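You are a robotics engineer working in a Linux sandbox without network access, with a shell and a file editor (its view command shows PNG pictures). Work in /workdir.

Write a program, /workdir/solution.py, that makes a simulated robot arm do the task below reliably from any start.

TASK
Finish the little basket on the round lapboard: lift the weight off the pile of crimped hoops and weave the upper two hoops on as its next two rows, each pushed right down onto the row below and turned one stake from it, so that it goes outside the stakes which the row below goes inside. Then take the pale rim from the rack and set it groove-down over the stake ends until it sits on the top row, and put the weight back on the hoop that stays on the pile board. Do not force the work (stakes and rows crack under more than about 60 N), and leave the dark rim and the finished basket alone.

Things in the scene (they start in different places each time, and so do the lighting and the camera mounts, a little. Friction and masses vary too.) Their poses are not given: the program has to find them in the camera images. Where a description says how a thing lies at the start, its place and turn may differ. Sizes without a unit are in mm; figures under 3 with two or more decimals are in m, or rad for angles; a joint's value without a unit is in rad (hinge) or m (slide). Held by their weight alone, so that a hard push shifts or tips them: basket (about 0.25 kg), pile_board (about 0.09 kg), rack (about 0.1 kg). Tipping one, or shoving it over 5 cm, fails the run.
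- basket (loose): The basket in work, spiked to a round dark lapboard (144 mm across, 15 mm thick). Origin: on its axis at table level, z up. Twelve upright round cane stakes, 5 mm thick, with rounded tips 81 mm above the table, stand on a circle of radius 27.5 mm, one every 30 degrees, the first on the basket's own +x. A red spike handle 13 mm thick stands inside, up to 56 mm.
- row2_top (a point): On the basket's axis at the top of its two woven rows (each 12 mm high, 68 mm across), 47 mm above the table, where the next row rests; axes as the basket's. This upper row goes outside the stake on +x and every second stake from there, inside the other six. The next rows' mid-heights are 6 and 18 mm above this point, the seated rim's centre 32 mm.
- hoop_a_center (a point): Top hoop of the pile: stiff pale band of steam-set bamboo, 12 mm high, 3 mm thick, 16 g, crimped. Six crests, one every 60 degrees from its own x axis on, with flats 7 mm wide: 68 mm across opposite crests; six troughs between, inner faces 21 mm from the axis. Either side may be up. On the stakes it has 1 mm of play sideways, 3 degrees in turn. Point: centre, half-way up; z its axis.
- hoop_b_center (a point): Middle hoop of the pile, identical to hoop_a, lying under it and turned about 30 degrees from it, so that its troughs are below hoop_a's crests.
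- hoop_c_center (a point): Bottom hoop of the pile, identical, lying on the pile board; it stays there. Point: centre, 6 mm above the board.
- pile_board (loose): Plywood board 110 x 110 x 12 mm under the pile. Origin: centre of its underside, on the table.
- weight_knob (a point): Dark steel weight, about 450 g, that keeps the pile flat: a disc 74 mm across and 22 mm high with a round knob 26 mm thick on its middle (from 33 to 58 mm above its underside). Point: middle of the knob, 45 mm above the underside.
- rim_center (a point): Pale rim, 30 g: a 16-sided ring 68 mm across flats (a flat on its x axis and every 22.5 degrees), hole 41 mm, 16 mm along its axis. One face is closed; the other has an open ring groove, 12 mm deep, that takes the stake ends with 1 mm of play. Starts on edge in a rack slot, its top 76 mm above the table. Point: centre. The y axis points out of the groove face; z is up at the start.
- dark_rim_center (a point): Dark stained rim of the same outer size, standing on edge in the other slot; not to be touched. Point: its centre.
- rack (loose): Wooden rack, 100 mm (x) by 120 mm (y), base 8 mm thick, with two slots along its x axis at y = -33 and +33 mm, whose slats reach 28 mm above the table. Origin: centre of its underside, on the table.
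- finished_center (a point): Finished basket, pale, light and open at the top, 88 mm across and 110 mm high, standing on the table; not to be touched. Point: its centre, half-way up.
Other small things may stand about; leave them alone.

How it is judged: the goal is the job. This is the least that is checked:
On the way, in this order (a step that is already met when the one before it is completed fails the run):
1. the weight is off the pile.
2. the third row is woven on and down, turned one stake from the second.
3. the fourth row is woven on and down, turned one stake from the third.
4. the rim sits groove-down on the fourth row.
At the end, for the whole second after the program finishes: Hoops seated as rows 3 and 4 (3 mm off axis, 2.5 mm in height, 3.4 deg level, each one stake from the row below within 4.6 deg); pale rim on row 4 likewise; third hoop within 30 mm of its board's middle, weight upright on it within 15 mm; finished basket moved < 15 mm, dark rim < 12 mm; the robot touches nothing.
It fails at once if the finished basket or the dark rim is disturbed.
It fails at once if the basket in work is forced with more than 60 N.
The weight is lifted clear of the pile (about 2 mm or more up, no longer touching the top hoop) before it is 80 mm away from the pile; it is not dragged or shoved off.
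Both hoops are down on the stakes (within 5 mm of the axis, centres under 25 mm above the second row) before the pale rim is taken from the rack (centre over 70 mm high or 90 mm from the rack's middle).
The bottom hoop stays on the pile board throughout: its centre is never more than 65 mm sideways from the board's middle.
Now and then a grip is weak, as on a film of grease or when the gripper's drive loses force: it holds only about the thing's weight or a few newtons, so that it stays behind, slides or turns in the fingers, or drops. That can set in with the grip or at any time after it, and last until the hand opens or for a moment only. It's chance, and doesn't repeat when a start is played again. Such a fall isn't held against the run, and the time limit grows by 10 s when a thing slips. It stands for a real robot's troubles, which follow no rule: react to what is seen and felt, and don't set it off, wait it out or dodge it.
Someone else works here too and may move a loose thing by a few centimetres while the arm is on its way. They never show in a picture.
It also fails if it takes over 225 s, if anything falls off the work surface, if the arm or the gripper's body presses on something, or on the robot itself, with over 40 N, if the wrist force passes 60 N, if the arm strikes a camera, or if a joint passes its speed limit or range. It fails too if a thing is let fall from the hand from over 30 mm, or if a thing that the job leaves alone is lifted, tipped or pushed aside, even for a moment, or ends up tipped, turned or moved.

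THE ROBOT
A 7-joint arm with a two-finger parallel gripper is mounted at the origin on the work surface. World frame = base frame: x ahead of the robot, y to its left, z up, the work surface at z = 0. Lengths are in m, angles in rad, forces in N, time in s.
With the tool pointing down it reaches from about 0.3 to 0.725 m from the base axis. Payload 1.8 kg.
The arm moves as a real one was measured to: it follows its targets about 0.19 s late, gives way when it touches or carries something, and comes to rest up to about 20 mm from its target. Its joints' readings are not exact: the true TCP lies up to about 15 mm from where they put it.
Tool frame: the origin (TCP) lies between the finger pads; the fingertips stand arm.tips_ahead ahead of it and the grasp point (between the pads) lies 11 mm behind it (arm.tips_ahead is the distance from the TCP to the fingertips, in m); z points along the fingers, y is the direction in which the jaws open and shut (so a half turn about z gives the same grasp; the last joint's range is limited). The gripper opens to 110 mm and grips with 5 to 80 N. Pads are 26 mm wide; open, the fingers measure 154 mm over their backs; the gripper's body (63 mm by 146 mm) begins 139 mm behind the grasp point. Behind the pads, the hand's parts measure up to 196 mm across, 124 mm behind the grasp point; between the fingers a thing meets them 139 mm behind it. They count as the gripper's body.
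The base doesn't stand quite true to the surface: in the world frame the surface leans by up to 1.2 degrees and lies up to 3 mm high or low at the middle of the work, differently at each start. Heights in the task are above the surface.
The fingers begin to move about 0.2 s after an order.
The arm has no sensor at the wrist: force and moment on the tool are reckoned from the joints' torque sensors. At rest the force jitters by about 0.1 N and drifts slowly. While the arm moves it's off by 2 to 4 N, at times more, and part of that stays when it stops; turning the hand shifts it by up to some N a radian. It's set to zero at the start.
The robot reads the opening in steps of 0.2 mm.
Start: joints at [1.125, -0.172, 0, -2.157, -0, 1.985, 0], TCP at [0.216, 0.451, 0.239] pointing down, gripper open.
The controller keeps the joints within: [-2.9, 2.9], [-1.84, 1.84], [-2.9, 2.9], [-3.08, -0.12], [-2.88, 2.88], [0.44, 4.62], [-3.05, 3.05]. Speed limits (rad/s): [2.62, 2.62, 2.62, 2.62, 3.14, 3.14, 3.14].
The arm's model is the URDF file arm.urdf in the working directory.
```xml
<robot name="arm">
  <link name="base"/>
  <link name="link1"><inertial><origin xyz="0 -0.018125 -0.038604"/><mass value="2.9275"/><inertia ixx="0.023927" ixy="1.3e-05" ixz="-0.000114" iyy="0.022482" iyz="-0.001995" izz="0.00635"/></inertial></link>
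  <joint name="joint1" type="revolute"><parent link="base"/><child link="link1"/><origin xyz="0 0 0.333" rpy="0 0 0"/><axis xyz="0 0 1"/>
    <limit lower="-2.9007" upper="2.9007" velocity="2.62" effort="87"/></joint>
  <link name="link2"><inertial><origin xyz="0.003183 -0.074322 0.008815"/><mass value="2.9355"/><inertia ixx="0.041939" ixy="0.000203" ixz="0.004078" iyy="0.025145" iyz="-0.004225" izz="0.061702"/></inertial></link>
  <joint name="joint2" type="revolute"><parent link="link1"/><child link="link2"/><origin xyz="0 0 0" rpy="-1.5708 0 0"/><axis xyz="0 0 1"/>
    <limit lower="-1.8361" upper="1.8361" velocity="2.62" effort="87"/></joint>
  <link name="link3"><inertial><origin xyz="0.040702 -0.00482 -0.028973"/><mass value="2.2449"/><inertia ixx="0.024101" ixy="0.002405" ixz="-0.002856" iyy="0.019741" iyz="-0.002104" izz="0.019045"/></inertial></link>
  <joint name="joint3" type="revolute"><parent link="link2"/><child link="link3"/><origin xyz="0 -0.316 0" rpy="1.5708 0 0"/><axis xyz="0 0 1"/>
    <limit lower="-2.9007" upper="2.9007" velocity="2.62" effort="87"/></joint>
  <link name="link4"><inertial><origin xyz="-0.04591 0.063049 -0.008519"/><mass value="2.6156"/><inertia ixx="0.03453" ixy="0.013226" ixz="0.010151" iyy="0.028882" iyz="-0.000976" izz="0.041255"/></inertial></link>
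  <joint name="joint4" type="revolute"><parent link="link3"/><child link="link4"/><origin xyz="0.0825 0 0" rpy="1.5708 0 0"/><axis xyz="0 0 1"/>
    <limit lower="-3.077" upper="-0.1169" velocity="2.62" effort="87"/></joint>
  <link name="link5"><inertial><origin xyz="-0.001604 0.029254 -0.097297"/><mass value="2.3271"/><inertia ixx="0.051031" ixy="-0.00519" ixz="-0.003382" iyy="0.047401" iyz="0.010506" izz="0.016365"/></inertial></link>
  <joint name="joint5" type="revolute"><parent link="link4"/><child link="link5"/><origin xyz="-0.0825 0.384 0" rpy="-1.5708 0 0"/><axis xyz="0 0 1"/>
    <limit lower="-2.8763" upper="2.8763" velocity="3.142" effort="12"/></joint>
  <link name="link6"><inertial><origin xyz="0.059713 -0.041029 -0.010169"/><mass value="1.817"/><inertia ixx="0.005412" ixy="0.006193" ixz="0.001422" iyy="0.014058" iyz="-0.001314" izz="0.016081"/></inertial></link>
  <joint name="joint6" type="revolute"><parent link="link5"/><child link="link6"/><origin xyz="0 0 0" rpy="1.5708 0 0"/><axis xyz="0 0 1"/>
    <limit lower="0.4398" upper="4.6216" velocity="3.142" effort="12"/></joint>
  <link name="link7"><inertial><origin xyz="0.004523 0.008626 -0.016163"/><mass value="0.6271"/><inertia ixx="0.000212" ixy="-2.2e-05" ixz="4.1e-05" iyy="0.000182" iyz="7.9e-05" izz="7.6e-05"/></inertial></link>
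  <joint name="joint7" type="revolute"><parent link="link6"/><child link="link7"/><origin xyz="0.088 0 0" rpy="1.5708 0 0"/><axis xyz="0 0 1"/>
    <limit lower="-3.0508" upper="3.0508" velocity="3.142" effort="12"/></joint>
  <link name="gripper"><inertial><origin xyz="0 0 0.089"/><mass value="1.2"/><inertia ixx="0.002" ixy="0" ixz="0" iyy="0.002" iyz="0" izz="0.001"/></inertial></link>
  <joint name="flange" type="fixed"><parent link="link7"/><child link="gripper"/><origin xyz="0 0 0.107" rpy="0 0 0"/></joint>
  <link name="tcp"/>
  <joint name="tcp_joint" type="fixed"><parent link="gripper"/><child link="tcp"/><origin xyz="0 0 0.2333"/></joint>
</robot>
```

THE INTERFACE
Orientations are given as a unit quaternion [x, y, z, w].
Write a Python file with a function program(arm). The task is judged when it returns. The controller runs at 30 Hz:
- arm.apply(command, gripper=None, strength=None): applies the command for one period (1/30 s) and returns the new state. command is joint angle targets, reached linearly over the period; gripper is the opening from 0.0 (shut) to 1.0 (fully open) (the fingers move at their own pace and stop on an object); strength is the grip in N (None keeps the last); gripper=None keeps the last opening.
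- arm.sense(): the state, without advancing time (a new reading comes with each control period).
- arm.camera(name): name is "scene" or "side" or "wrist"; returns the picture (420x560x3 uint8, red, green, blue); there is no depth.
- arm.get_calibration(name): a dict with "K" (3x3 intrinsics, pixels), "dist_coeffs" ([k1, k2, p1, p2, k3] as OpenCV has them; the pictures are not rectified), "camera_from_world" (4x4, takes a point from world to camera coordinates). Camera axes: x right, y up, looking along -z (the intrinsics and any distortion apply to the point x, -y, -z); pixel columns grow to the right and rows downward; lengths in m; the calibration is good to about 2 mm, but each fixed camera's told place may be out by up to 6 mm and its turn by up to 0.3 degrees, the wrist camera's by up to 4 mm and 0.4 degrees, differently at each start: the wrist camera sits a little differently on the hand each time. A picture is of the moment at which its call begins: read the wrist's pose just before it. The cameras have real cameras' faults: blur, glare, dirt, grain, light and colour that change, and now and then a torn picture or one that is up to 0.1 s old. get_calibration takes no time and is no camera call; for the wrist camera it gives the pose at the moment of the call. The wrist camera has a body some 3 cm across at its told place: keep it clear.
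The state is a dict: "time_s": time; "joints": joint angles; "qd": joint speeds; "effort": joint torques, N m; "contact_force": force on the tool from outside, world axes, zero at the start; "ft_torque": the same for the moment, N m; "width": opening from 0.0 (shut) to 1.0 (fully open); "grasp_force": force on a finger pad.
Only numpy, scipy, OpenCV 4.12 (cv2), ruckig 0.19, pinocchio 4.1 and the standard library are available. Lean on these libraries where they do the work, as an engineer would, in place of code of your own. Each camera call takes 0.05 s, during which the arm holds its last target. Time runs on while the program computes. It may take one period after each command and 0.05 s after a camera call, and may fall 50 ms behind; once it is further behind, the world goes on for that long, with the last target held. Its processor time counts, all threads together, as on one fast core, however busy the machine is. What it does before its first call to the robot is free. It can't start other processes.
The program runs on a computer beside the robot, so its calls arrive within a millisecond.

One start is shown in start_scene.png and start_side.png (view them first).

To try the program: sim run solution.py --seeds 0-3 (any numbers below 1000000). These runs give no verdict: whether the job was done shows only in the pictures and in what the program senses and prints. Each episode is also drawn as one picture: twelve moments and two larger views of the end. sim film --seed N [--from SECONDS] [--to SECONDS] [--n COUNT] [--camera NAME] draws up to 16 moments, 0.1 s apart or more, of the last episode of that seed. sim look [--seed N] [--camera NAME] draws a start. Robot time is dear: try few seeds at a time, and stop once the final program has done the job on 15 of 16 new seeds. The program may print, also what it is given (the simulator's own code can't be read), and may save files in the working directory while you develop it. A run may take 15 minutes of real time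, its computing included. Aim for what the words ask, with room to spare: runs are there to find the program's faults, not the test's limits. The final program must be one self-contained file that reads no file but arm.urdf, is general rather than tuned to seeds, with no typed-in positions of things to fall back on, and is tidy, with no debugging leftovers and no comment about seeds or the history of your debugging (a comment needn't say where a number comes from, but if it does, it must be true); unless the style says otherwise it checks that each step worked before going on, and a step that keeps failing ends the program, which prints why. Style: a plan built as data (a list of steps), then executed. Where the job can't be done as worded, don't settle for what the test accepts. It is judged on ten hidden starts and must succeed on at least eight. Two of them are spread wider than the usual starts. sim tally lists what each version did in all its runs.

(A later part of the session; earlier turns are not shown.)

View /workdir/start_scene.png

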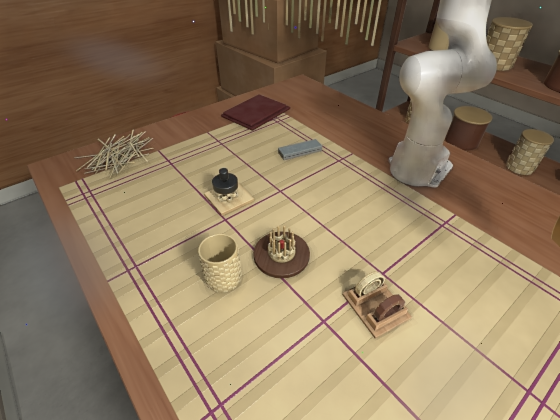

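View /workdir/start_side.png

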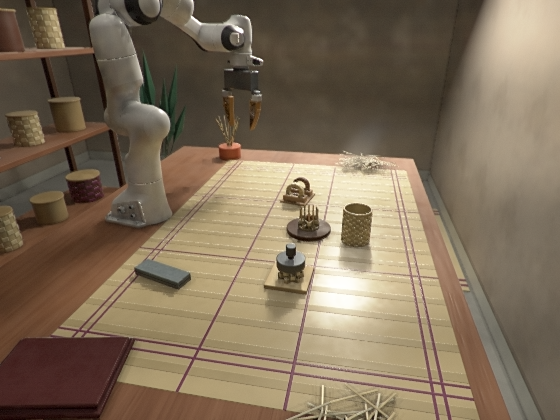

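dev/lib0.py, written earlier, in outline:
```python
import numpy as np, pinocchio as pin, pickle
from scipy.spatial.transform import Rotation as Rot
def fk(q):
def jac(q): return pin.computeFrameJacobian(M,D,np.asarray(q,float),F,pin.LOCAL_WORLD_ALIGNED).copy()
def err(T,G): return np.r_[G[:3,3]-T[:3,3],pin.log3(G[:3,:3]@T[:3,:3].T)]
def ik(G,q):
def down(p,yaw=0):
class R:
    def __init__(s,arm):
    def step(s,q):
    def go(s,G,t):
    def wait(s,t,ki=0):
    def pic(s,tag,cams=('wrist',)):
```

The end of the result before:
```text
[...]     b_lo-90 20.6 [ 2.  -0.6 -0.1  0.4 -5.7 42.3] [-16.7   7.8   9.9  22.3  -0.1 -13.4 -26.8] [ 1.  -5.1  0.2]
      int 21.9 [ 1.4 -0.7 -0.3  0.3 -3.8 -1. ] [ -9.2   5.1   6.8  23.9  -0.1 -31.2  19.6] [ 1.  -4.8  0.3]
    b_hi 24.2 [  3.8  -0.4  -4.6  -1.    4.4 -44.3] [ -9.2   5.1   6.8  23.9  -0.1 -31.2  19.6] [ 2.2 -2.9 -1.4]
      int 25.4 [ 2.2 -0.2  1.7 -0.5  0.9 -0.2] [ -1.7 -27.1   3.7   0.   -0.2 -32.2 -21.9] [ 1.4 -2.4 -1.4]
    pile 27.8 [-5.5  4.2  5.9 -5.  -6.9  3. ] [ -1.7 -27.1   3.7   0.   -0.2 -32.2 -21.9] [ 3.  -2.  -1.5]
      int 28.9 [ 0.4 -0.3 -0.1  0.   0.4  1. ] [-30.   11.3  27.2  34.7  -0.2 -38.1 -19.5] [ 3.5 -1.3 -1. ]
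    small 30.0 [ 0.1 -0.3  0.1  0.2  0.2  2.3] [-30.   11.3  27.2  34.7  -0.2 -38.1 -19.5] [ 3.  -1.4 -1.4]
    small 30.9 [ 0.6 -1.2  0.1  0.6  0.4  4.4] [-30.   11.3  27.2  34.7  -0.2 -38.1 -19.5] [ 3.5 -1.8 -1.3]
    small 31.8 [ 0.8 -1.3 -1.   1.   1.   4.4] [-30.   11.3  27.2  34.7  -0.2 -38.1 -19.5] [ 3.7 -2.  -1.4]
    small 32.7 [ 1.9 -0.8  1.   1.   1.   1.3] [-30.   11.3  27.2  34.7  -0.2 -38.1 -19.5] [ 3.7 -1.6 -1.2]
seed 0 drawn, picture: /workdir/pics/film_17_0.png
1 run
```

```bash
cd /workdir; cat > dev/a1.py <<'E'
import pickle,numpy as np,cv2
log,pics=pickle.load(open('dev/data/p1.pkl','rb'))
w=[p[4][...,::-1] for p in pics if p[1]=='wrist']
cv2.imwrite('m.png',np.vstack([np.hstack((w+[0*w[0]]*3)[i:i+3]) for i in (0,3,6,9)]))
z=[cv2.resize(i[110:300,170:390],None,fx=4,fy=4,interpolation=cv2.INTER_CUBIC) for i in (w[1],w[3],w[4],w[7])]
cv2.imwrite('m2.png',np.vstack([np.hstack(z[:2]),np.hstack(z[2:])]))
t=np.array([l[2]['time_s'] for l in log]);q=np.array([l[2]['joints'] for l in log]);c=np.array([l[0]+l[1] for l in log]);qr=np.array([l[0] for l in log])
im=np.full((1400,1900,3),255,np.uint8)
for j in range(7):
    y0=100+200*j;cv2.line(im,(0,y0),(1900,y0),(200,200,200))
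    cd=np.interp(t-.19,t,c[:,j])
    for sig,col in (((cd-q[:,j])*2000,(255,0,0)),(np.gradient(q[:,j],t)*100,(0,0,255))):
        cv2.polylines(im,[np.c_[t*52,y0-np.clip(sig,-99,99)].astype(np.int32)],0,col)
cv2.imwrite('m3.png',im)
E
python dev/a1.py
```

View /workdir/m.png

View /workdir/m2.png

View /workdir/m3.png

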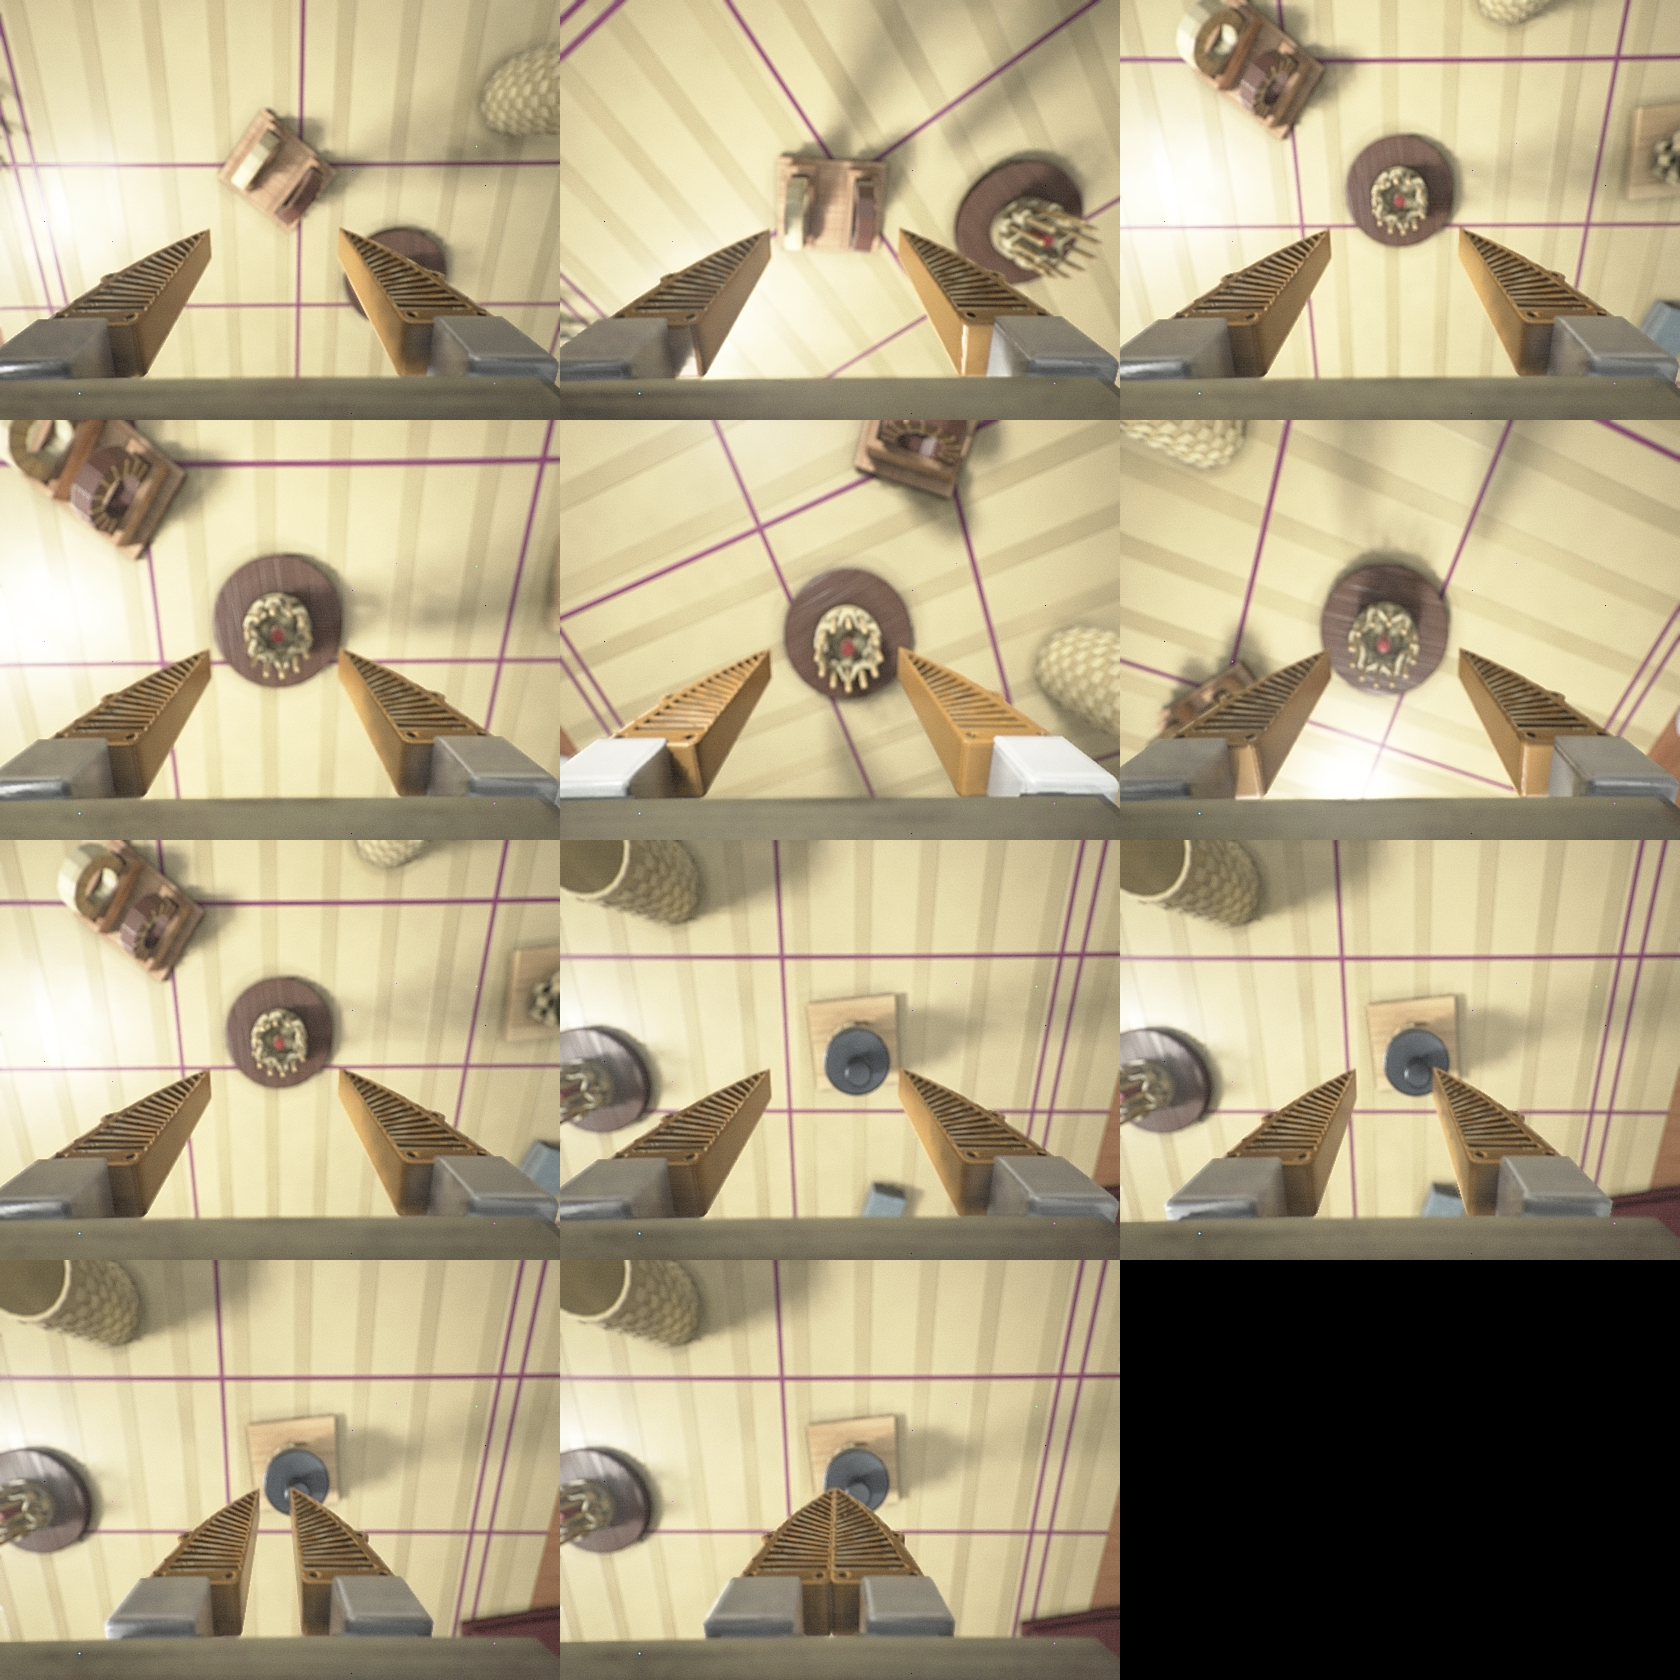

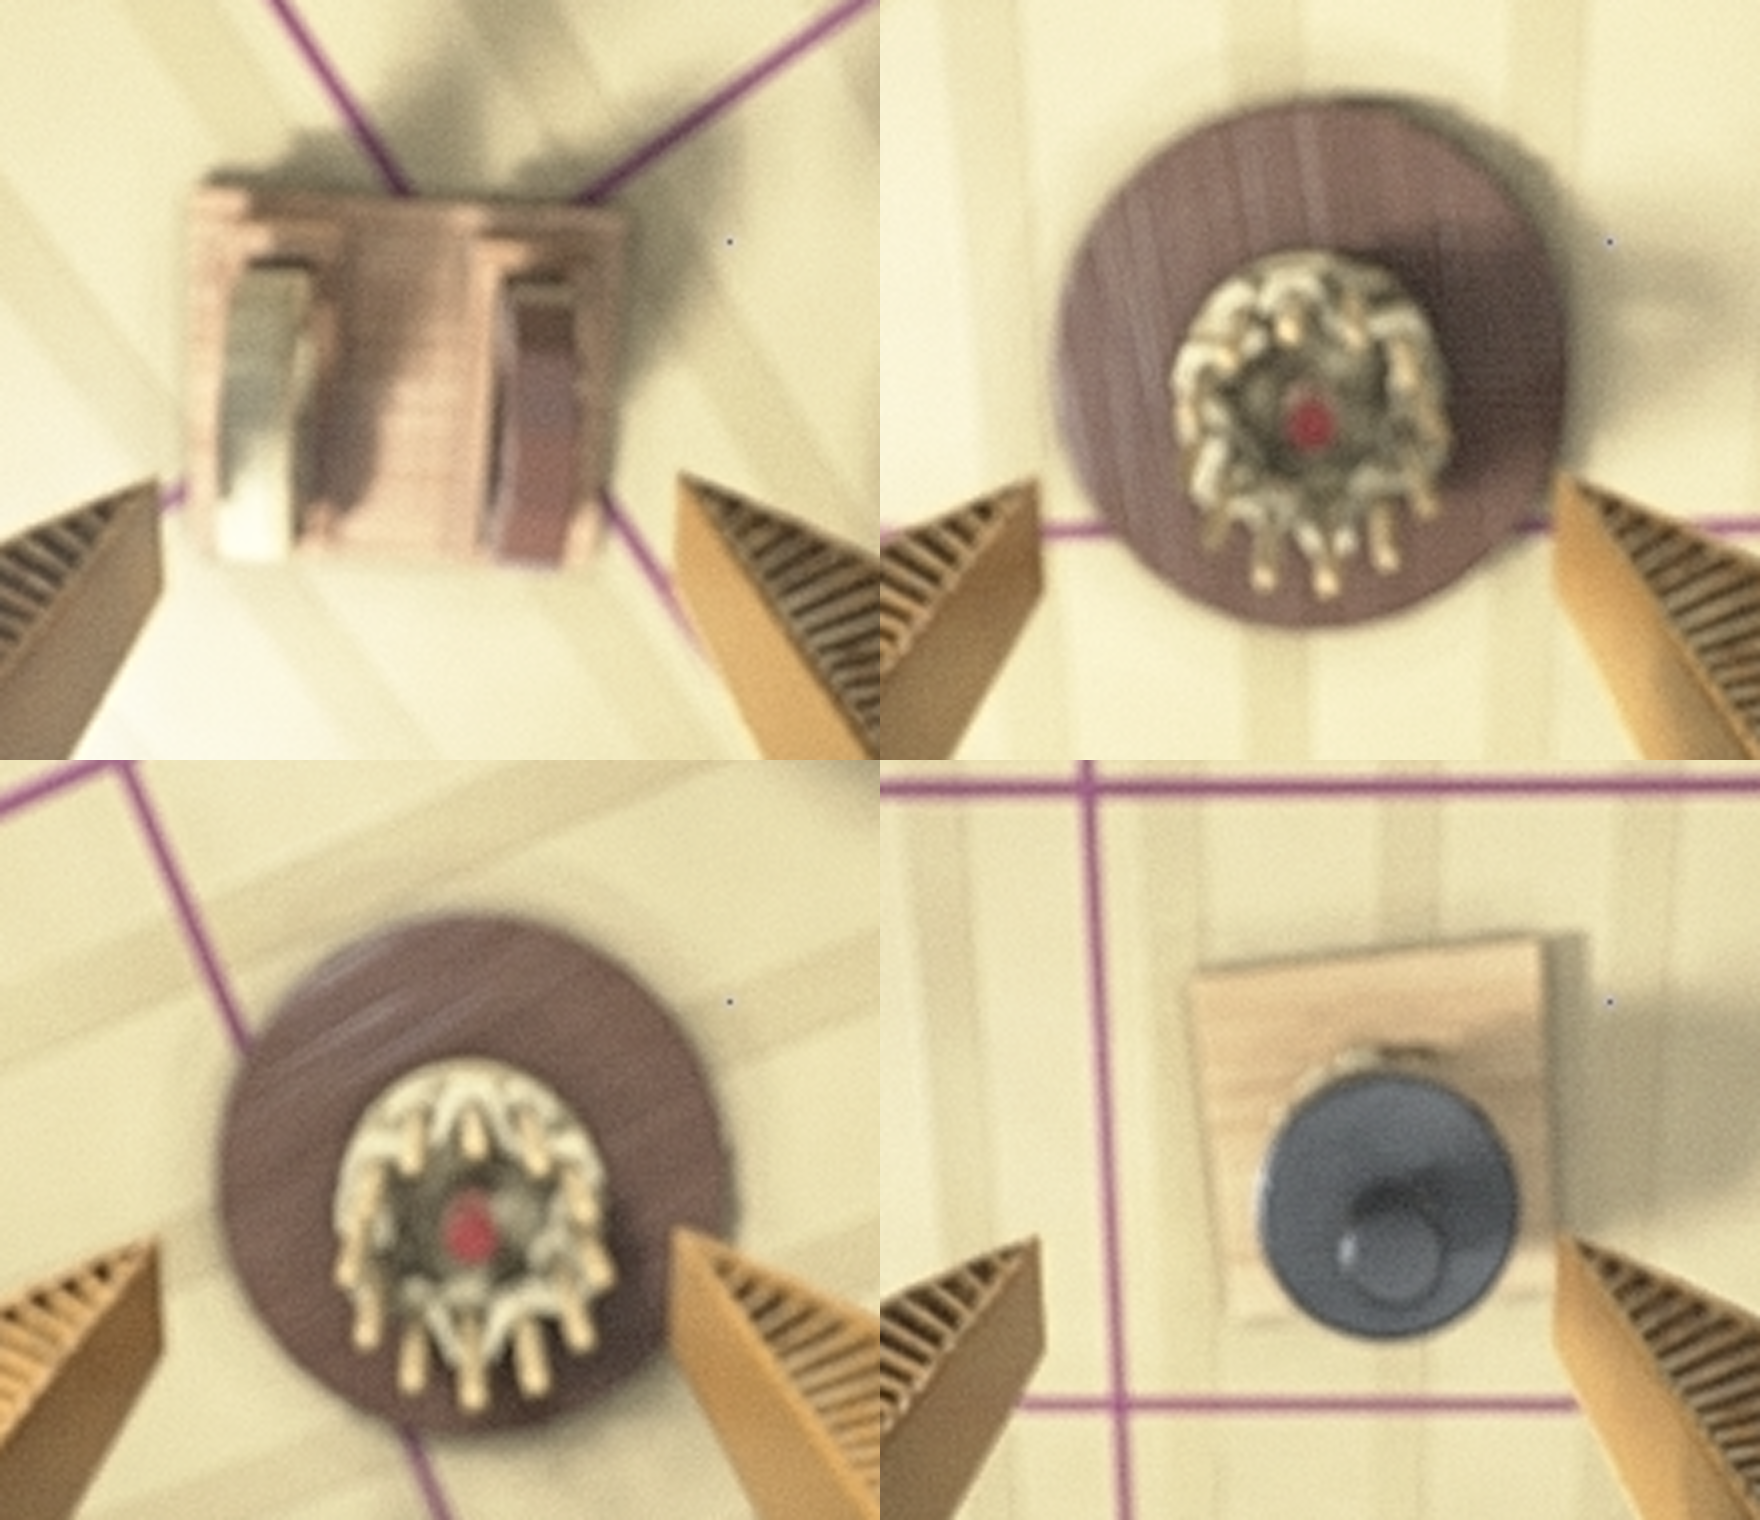

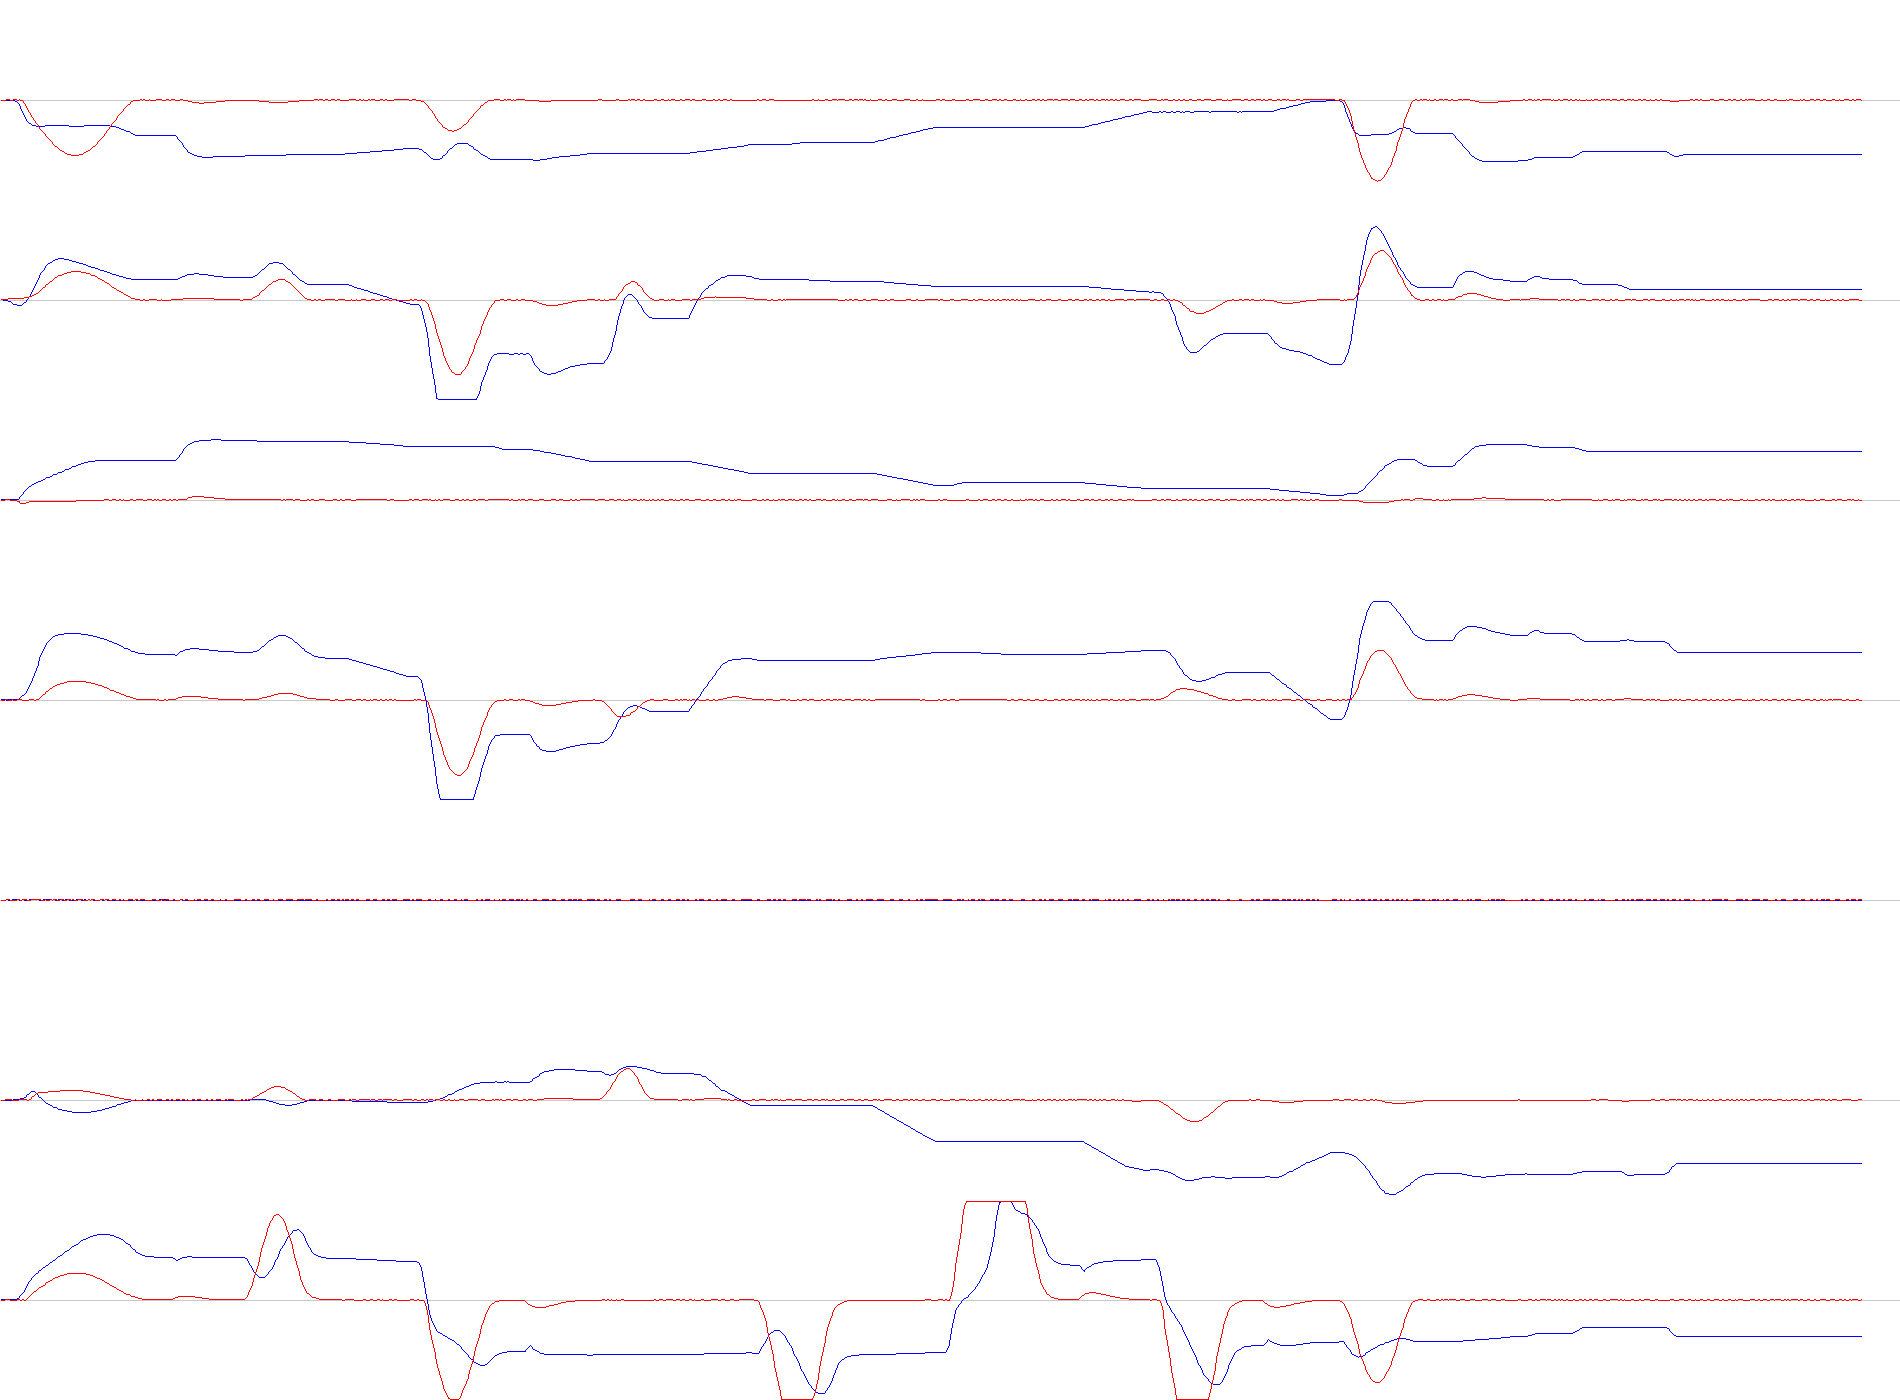

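```bash
cd /workdir; cat > dev/a2.py <<'E'
import sys;sys.path.insert(0,'dev')
from lib0 import *
from scipy.optimize import least_squares
from scipy.signal import savgol_filter as sg
np.set_printoptions(precision=3,suppress=True,linewidth=150)
log,pics=pickle.load(open('dev/data/p1.pkl','rb'))
t=np.array([l[2]['time_s'] for l in log]);q=np.array([l[2]['joints'] for l in log]);c=np.array([l[0]+l[1] for l in log])
qd=np.array([l[2]['qd'] for l in log]);ef=np.array([l[2]['effort'] for l in log])
print('noise',q[-25:].std(0)*1e3,qd[-25:].std(0),ef[-25:].std(0)); print(q[-6:]*1e3)
qdd=np.gradient(sg(qd,5,2,axis=0),t,axis=0)
J=np.array([jac(x) for x in q]);g=np.array([pin.rnea(M,D,a,0*b,0*b).copy() for a,b in zip(q,qd)]);dyn=np.array([pin.rnea(M,D,a,b,c_).copy() for a,b,c_ in zip(q,qd,qdd)])-g
JL=np.einsum('nki,nkj->nij',J[:,:3],J[:,:3]);JA=np.einsum('nki,nkj->nij',J[:,3:],J[:,3:])
for off in (0,0.1,0.2333):
  Jf=[]
  for a,j in zip(q,J):
    z=fk(a)[:3,2];Jf.append(j[:3]+np.cross(j[3:].T,-off*z).T)
  Jf=np.array(Jf);JL=np.einsum('nki,nkj->nij',Jf,Jf)
  def tau(p):
    e=np.array([np.interp(t-p[0],t,c[:,j]) for j in range(7)]).T-q
    return (np.array([40,30,50,25,35,25,10])*e+np.einsum('nij,nj->ni',p[1]*JL+p[2]*JA,e)-p[3:10]*qd-np.einsum('nij,nj->ni',p[10]*JL+p[11]*JA,qd)-dyn*p[26]-p[27]*qdd)
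  mv=np.abs(qd)>.012
  def res(p): return (tau(p)-p[12:19]*np.sign(qd)-p[19:26])[mv]
  p0=np.r_[.03,400,15,4,6,5,5,3,2,1,37,2,np.ones(7),np.zeros(7),1,.1]
  r=least_squares(res,p0,loss='soft_l1',f_scale=.1,x_scale='jac');p=r.x
  print(off,np.abs(r.fun).mean(),p[:3],p[3:10],p[10:12],'fc',p[12:19],'b',p[19:26],p[26:],mv.sum(0))
T=tau(p)
for i in range(20,900,40): print(round(t[i],1),T[i],(ef-g)[i],qd[i])
E
python dev/a2.py
```

```text
noise [0.007 0.007 0.006 0.007 0.007 0.006 0.007] [0.001 0.001 0.001 0.001 0.001 0.001 0.001] [0.016 0.009 0.018 0.01  0.008 0.008 0.008]
[[ -518.298   113.685     2.965 -2049.999     0.002  2162.328  -516.666]
 [ -518.303   113.683     2.977 -2050.002     0.001  2162.322  -516.673]
 [ -518.305   113.692     2.954 -2050.008     0.005  2162.312  -516.66 ]
 [ -518.299   113.684     2.966 -2049.998    -0.004  2162.31   -516.665]
 [ -518.291   113.694     2.96  -2049.995     0.01   2162.32   -516.676]
 [ -518.291   113.667     2.957 -2050.003     0.013  2162.325  -516.672]]
0 0.09038402193534714 [ 0.129 69.443  1.49 ] [   2.845    3.431   13.066    3.988 7931.454    1.788    0.714] [-0.812  0.037] fc [ 107.38     0.518    0.431    0.636 9660.053    0.604    0.258] b [106.282  -0.514   0.778   0.318 831.778  -0.306  -0.006] [ 0.252 -0.035] [203 333  99 320   0 214 447]
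0.1 0.07751088738580018 [  0.08  154.142   6.348] [  4.968   5.173  10.266   5.26  -86.802   2.777   1.142] [9.82  0.748] fc [ 3.603  0.612  0.571  0.724 21.829  0.671  0.356] b [ 2.458 -0.805  0.726  0.59  15.215 -0.211 -0.011] [0.507 0.023] [203 333  99 320   0 214 447]
0.2333 0.04941046002934283 [  0.072 356.081  14.392] [ 5.367  6.838  7.522  5.461 81.623  2.452  1.137] [30.989  1.879] fc [-1.257  0.911  0.716  0.924 94.216  0.688  0.52 ] b [  -2.591   -1.471    0.506    1.035 -102.62    -0.089   -0.021] [0.946 0.042] [203 333  99 320   0 214 447]
0.7 [-1.302 -0.507 -0.184  1.99  -0.016  0.582  0.493] [-2.732 -0.923 -1.724  2.412 -0.137  0.801  0.553] [-0.228  0.062 -0.017  0.001  0.     0.065  0.096]
2.0 [-1.352 -0.62  -0.102  1.953 -0.026  0.587  0.502] [ 0.276 -2.489  1.462  2.136  0.344  0.206  0.397] [-0.329  0.175 -0.004  0.121  0.001  0.047  0.173]
3.4 [-1.    -0.575  1.028  1.992  0.172  0.575  0.503] [ 0.224 -2.179  2.383  2.761  0.733  0.549  0.447] [ 0.     0.002  0.     0.009  0.    -0.     0.02 ]
4.8 [-1.295 -0.611  1.315  2.013  0.267  0.602  0.482] [-0.251 -1.717  2.503  2.722  0.766  0.771  0.523] [-0.004  0.014 -0.     0.002 -0.     0.012  0.147]
6.2 [-1.399 -0.978  1.205  1.975  0.273  0.532  0.5  ] [ 1.484 -2.052  4.323  2.383  1.067  0.545  0.32 ] [ 0.001  0.001  0.     0.002  0.    -0.001  0.007]
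7.5 [-1.213 -1.578  1.206  1.834  0.265  0.48   0.459] [ 1.738 -2.773  4.375  2.278  1.029  0.484  0.277] [ 0.002 -0.001  0.001 -0.001 -0.    -0.001  0.001]
9.0 [-1.335 -2.308  0.726  0.17  -0.216 -0.175 -0.544] [ 1.473 -1.344  3.45  -0.56   0.411 -0.588 -0.6  ] [-0.208 -0.637 -0.002 -0.664  0.     0.001 -0.773]
10.3 [-1.311 -2.423  1.102  0.088 -0.226  0.635 -0.552] [ 0.176 -2.666  2.354 -1.103  0.268 -0.134 -0.721] [-0.01  -0.024 -0.001 -0.038 -0.    -0.001 -0.076]
11.8 [-1.303 -0.381  0.742  0.123 -0.163  0.626 -0.554] [-0.262  0.447  1.585 -1.676  0.075 -0.106 -0.696] [-0.     0.004 -0.    -0.136 -0.001  0.19  -0.   ]
13.2 [-1.303 -0.85   0.738  0.465 -0.182  0.637 -0.554] [-0.765 -0.722  1.135 -0.55  -0.141  0.105 -0.648] [ 0.001  0.    -0.    -0.    -0.001 -0.     0.001]
14.6 [-1.258 -0.302  0.33   1.809 -0.129  0.366 -0.542] [-0.63  -0.47   0.829  1.415 -0.055  0.118 -0.654] [ 0.001  0.002 -0.001 -0.001 -0.001  0.    -0.06 ]
16.0 [-1.156 -0.418  0.373  1.875 -0.257  0.388 -0.569] [-2.233 -1.106 -0.686  2.528 -0.433  0.603 -0.525] [-0.     0.    -0.001 -0.     0.001 -0.    -0.19 ]
17.3 [-0.867 -0.5    0.333  1.929 -0.096  0.079 -0.557] [-1.88  -1.195 -0.693  2.704 -0.43   0.365 -0.573] [-0.002 -0.    -0.     0.002 -0.002  0.001 -0.   ]
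18.8 [-1.085 -0.502 -0.1    1.897  0.032 -0.22   0.435] [-1.675 -1.126 -0.71   2.228  0.007 -0.18   0.522] [-0.    -0.    -0.    -0.     0.001 -0.     1.669]
20.1 [-1.205 -0.493 -0.211  1.831  0.211 -0.233  0.5  ] [ 0.938 -0.467  1.705  1.531  0.663 -0.33   0.288] [ 0.    -0.    -0.001 -0.002 -0.    -0.001  0.073]
21.4 [-0.825 -0.411 -0.12   1.623  0.124 -0.676  0.492] [ 1.332 -0.427  1.804  1.474  0.679 -0.702  0.316] [ 0.    -0.001 -0.     0.     0.001  0.001  0.029]
22.9 [-0.109 -2.352  0.409  1.819 -0.137 -0.782 -0.524] [ 1.665 -3.537  1.986  1.879  0.41  -1.047 -0.661] [-0.001 -0.121 -0.001  0.102  0.    -0.218 -1.433]
24.3 [-0.    -2.039  0.497  1.743 -0.265 -0.807 -0.535] [ 1.364 -2.795  1.644  1.644  0.277 -1.176 -0.682] [-0.001 -0.001  0.001 -0.001  0.001  0.001 -0.001]
25.8 [ 0.015 -2.207  0.285  0.353 -0.175 -0.737 -0.545] [ 1.04  -2.85   1.095  0.273  0.193 -0.976 -0.633] [ 0.001 -0.001 -0.    -0.001 -0.     0.    -0.008]
27.1 [-1.352 -0.624  0.084  1.975 -0.152 -0.752 -0.545] [ 1.044 -2.066  2.354  1.223 -0.148 -1.587 -0.648] [-0.102  0.099 -0.001  0.109 -0.    -0.028 -0.108]
28.4 [-1.311 -0.6    1.283  2.021 -0.105 -0.767 -0.433] [-1.551 -0.88   1.119  1.031 -0.193 -1.653 -0.578] [-0.018  0.059  0.016  0.045 -0.    -0.002  0.001]
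29.9 [-1.231 -0.583  1.241  2.007 -0.09  -0.764 -0.377] [-1.62  -1.05   0.909  1.29  -0.211 -1.588 -0.528] [-0.     0.     0.     0.001 -0.    -0.     0.001]
```

```bash
cd /workdir; cat > dev/armsim.py <<'E'
import sys;sys.path.insert(0,'dev')
from lib0 import *
KQ=np.array([40,30,50,25,35,25,10.]);DQ=np.array([4,6,5,5,3,2,1.]);KX=np.array([400,400,400,15,15,15.]);DX=np.array([37,37,37,2,2,2.])
class Sim:
    tips_ahead=.008
    def __init__(s,q,fc=(1.3,.9,1.0,.92,.8,.69,.52),bias=(0,-1.47,.2,1.03,0,-.09,0),delay=.06,arma=.1):
        s.q=np.array(q,float);s.v=np.zeros(7);s.t=0;s.fc=np.array(fc);s.bias=np.array(bias);s.delay=delay;s.arma=arma
        s.ht=[-1,0];s.hc=[s.q.copy()]*2;s.f=np.zeros(7);s.ext=lambda T:np.zeros(6);s.w=np.zeros(6);s.width=1.
    def sense(s): return dict(time_s=s.t,joints=s.q+np.random.randn(7)*7e-6,qd=s.v+np.random.randn(7)*1e-3,contact_force=s.w[:3].copy(),ft_torque=np.zeros(3),width=s.width,grasp_force=0.)
    def apply(s,c,gripper=None,strength=None,T=1/30):
        s.ht=s.ht[-8:]+[s.t+T];s.hc=s.hc[-8:]+[np.array(c)];H=np.array(s.hc);n=int(round(T*150));h=T/n
        J=jac(s.q);K=np.diag(KQ)+J.T@(KX[:,None]*J);B=np.diag(DQ)+J.T@(DX[:,None]*J)
        Mm=pin.crba(M,D,s.q);Mm=np.triu(Mm)+np.triu(Mm,1).T+s.arma*np.eye(7);A=np.linalg.inv(Mm+h*B)*h
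        for i in range(n):
            s.t+=h;c=np.array([np.interp(s.t-s.delay,s.ht,H[:,j]) for j in range(7)])
            s.w=s.ext(fk(s.q))
            v=s.v+A@(K@(c-s.q)-B@s.v-s.bias+J.T@s.w)
            for it in range(12):
                for j in range(7):
                    s.f[j]=min(s.fc[j],max(-s.fc[j],s.f[j]-(v[j]+A[j]@s.f)/A[j,j]))
            s.v=v+A@s.f;s.q=s.q+h*s.v
        return s.sense()
if __name__=='__main__':
    log,pics=pickle.load(open('dev/data/p1.pkl','rb'))
    for dl in (.04,.055,.07):
        s=Sim(log[0][2]['joints'],delay=dl);E=[]
        for qr,b,st in log:
            gap=st['time_s']-s.t-1/30
            if gap>.01:s.apply(s.hc[-1],T=gap)
            E.append(s.apply(qr+b)['joints']-st['joints'])
        print(dl,(np.array(E).std(0)*1e3).round(2),(np.array(E).mean(0)*1e3).round(2))
E
python dev/armsim.py
```

```text
0.04 [ 8.62  5.56  3.55  6.34  4.52  7.87 20.99] [-5.77 -0.64  4.29 -0.69 -2.79  4.51 -1.37]
0.055 [ 6.71  4.06  3.56  4.79  4.52  7.52 13.96] [-5.06 -0.75  4.29 -0.74 -2.78  4.43 -1.14]
0.07 [5.   3.07 3.58 3.54 4.51 7.24 7.39] [-4.34 -0.87  4.29 -0.78 -2.78  4.35 -0.92]
```

```bash
cd /workdir; cat > dev/a3.py <<'E'
import sys;sys.path.insert(0,'dev')
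from armsim import *
from scipy.optimize import least_squares
log,pics=pickle.load(open('dev/data/p1.pkl','rb'))
def res(p):
    s=Sim(log[0][2]['joints'],fc=p[:7],bias=p[7:14],delay=p[14],arma=p[15]);E=[]
    for qr,b,st in log:
        gap=st['time_s']-s.t-1/30
        if gap>.01:s.apply(s.hc[-1],T=gap)
        s.apply(qr+b);E.append(s.q-st['joints'])
    return np.array(E).ravel()*1e3
r=least_squares(res,np.r_[1.3,.9,1.0,.92,.8,.69,.52,0,-1.47,.2,1.03,0,-.09,0,.08,.1],diff_step=None,max_nfev=8,x_scale=np.r_[np.ones(14),.1,.3])
print(r.x.round(3),r.fun.reshape(-1,7).std(0).round(2))
E
OMP_NUM_THREADS=1 timeout 900 python dev/a3.py
```

```text
[ 1.363  0.91   0.77   0.637  0.669  0.894  0.5    0.221 -1.698  0.587
  1.517 -0.343  0.22  -0.024  0.087 -0.   ] [2.13 2.69 1.89 4.3  1.07 2.96 2.65]
```

```bash
cd /workdir; cat > dev/a4.py <<'E'
import sys;sys.path.insert(0,'dev')
from armsim import *
from multiprocessing import Pool
FC=np.array([1.25,.9,.8,.85,.7,.72,.5])
def trial(p,seed,verbose=False):
    ki,kp,ff,e0,v0,kin,vg=p
    rng=np.random.default_rng(seed)
    P=np.array([rng.uniform(.4,.62),rng.uniform(-.3,.3),.12]);yaw=rng.uniform(-.6,.6)
    q=ik(down(P+[.0,.15,.03]),np.array([0,.2,0,-2.1,0,2.3,0]))
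    s=Sim(q,fc=FC*rng.uniform(.75,1.3,7),bias=rng.normal(size=7)*[.2,.5,.3,.4,.2,.15,.03],delay=rng.uniform(.075,.095),arma=.03)
    H=[q.copy()]*8;I=np.zeros(7);st=s.sense();out=[]
    def step(r):
        nonlocal st,I
        H.append(r);qq=st['joints'];J=jac(qq);K=np.diag(KQ)+J.T@(KX[:,None]*J)
        m=.3*H[-7]+.7*H[-8];e=m-qq;v=(H[-1]-H[-2])*30
        sp=np.abs(H[-1]-H[-8]).max()*30/7
        w=1/(1+(sp/vg)**2)
        I+=w*(ki*(K@e)+kin*FC*np.clip(e/e0,-1,1))/30
        vv=(H[-3]-H[-4])*30
        tau=I+ff*FC*np.clip(vv/v0+e/e0,-1,1)+w*kp*(K@e)
        st=s.apply(r+np.linalg.solve(K,tau));return err(fk(m),fk(st['joints']))
    def go(G,t,w):
        q0=H[-1];q1=ik(G,q0);n=int(t*30);E=[]
        for i in range(1,n+1):
            u=i/n;E.append(step(q0+(q1-q0)*(10*u**3-15*u**4+6*u**5)))
        for i in range(int(w*30)):E.append(step(q1))
        return np.array(E)*np.r_[1e3,1e3,1e3,100,100,100]
    n=lambda E:np.linalg.norm(E,axis=1)
    a=go(down(P,yaw),1.2,.8);out.append(n(a)[-5:].mean())
    P=P+rng.normal(size=3)*.004-[0,0,.02];a=go(down(P,yaw+.05),.6,.7);out.append(n(a)[-5:].mean())
    P=P+rng.normal(size=3)*.001;a=go(down(P,yaw+.04),.3,.7);out.append(n(a)[-5:].mean())
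    a=go(down(P-[0,0,.04],yaw+.04),2,.3);out.append(np.linalg.norm(a[:,[0,1,5]],axis=1).max())
    a=go(down(P-[0,0,.04],yaw+.04),.1,1);out.append(np.abs(np.diff(a,axis=0)).sum())
    return np.array(out)
def cost(p):
    o=np.array([trial(p,s) for s in range(6)]);m=np.sqrt((o**2).mean(0));return m@[.5,1,1,1,.2],m
if __name__=='__main__':
    x=np.log([2,.3,.6,.001,.005,1,.3]);rng=np.random.default_rng(0);best=cost(np.exp(x));print(best,cost([2,0,0,1,1,0,.3]))
    with Pool(4) as pool:
        for it in range(22):
            X=x+rng.normal(size=(12,7))*(.45 if it<12 else .25);C=pool.map(cost,np.exp(X));i=np.argmin([c[0] for c in C])
            if C[i][0]<best[0]:best=C[i];x=X[i];print(it,np.exp(x).round(4),best,flush=True)
E
OMP_NUM_THREADS=1 timeout 1500 python dev/a4.py
```

```text
(np.float64(4.965625274245613), array([1.7842346 , 1.48081623, 0.71919826, 1.03484879, 4.19322346])) (np.float64(9.69637959595711), array([1.39360521, 3.26546701, 1.76667888, 2.94249275, 5.12469174]))
0 [2.1164e+00 2.8270e-01 8.0040e-01 1.0000e-03 3.9000e-03 1.1767e+00
 5.3950e-01] (np.float64(4.762353208577004), array([1.15573   , 1.23573279, 0.76541912, 1.09674276, 5.43296768]))
1 [2.1055e+00 1.4490e-01 9.1640e-01 1.0000e-03 2.3000e-03 3.9990e-01
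 6.7960e-01] (np.float64(3.902707047924923), array([1.34670521, 1.36685726, 0.57565472, 0.83816879, 2.24336833]))
3 [1.1534e+00 9.3400e-02 9.0750e-01 1.0000e-03 1.6000e-03 2.2410e-01
 1.2889e+00] (np.float64(3.796433050005002), array([1.64451073, 0.90447581, 0.84733948, 1.0003607 , 1.11000851]))
4 [6.9640e-01 1.5680e-01 7.6320e-01 1.1000e-03 1.7000e-03 3.6780e-01
 1.1152e+00] (np.float64(3.592758877506328), array([1.76013837, 0.73741367, 0.86157685, 0.9657059 , 0.73996635]))
5 [4.8790e-01 1.6710e-01 8.4170e-01 8.0000e-04 2.8000e-03 1.5730e-01
 1.0131e+00] (np.float64(3.547976645177499), array([1.37784571, 1.08609045, 0.74584358, 0.86417858, 0.81470587]))
6 [0.2254 0.1474 0.9554 0.0014 0.0032 0.226  0.5835] (np.float64(3.291631645966099), array([1.33804367, 0.86416037, 0.81167812, 0.81007927, 0.68346028]))
8 [0.5185 0.0957 0.9127 0.0011 0.0027 0.2307 0.3337] (np.float64(3.255132738727734), array([1.23399674, 0.88627428, 0.75926988, 0.83876439, 0.76912907]))
9 [4.911e-01 9.490e-02 8.960e-01 8.000e-04 2.900e-03 3.422e-01 2.223e-01] (np.float64(3.185672384016109), array([1.12980159, 0.80375014, 0.74577867, 0.82810968, 1.21566547]))
17 [0.3893 0.0717 0.8817 0.0009 0.0033 0.4161 0.284 ] (np.float64(3.1789950850059094), array([1.19057668, 0.75164661, 0.65520444, 0.94763809, 1.14608796]))
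```

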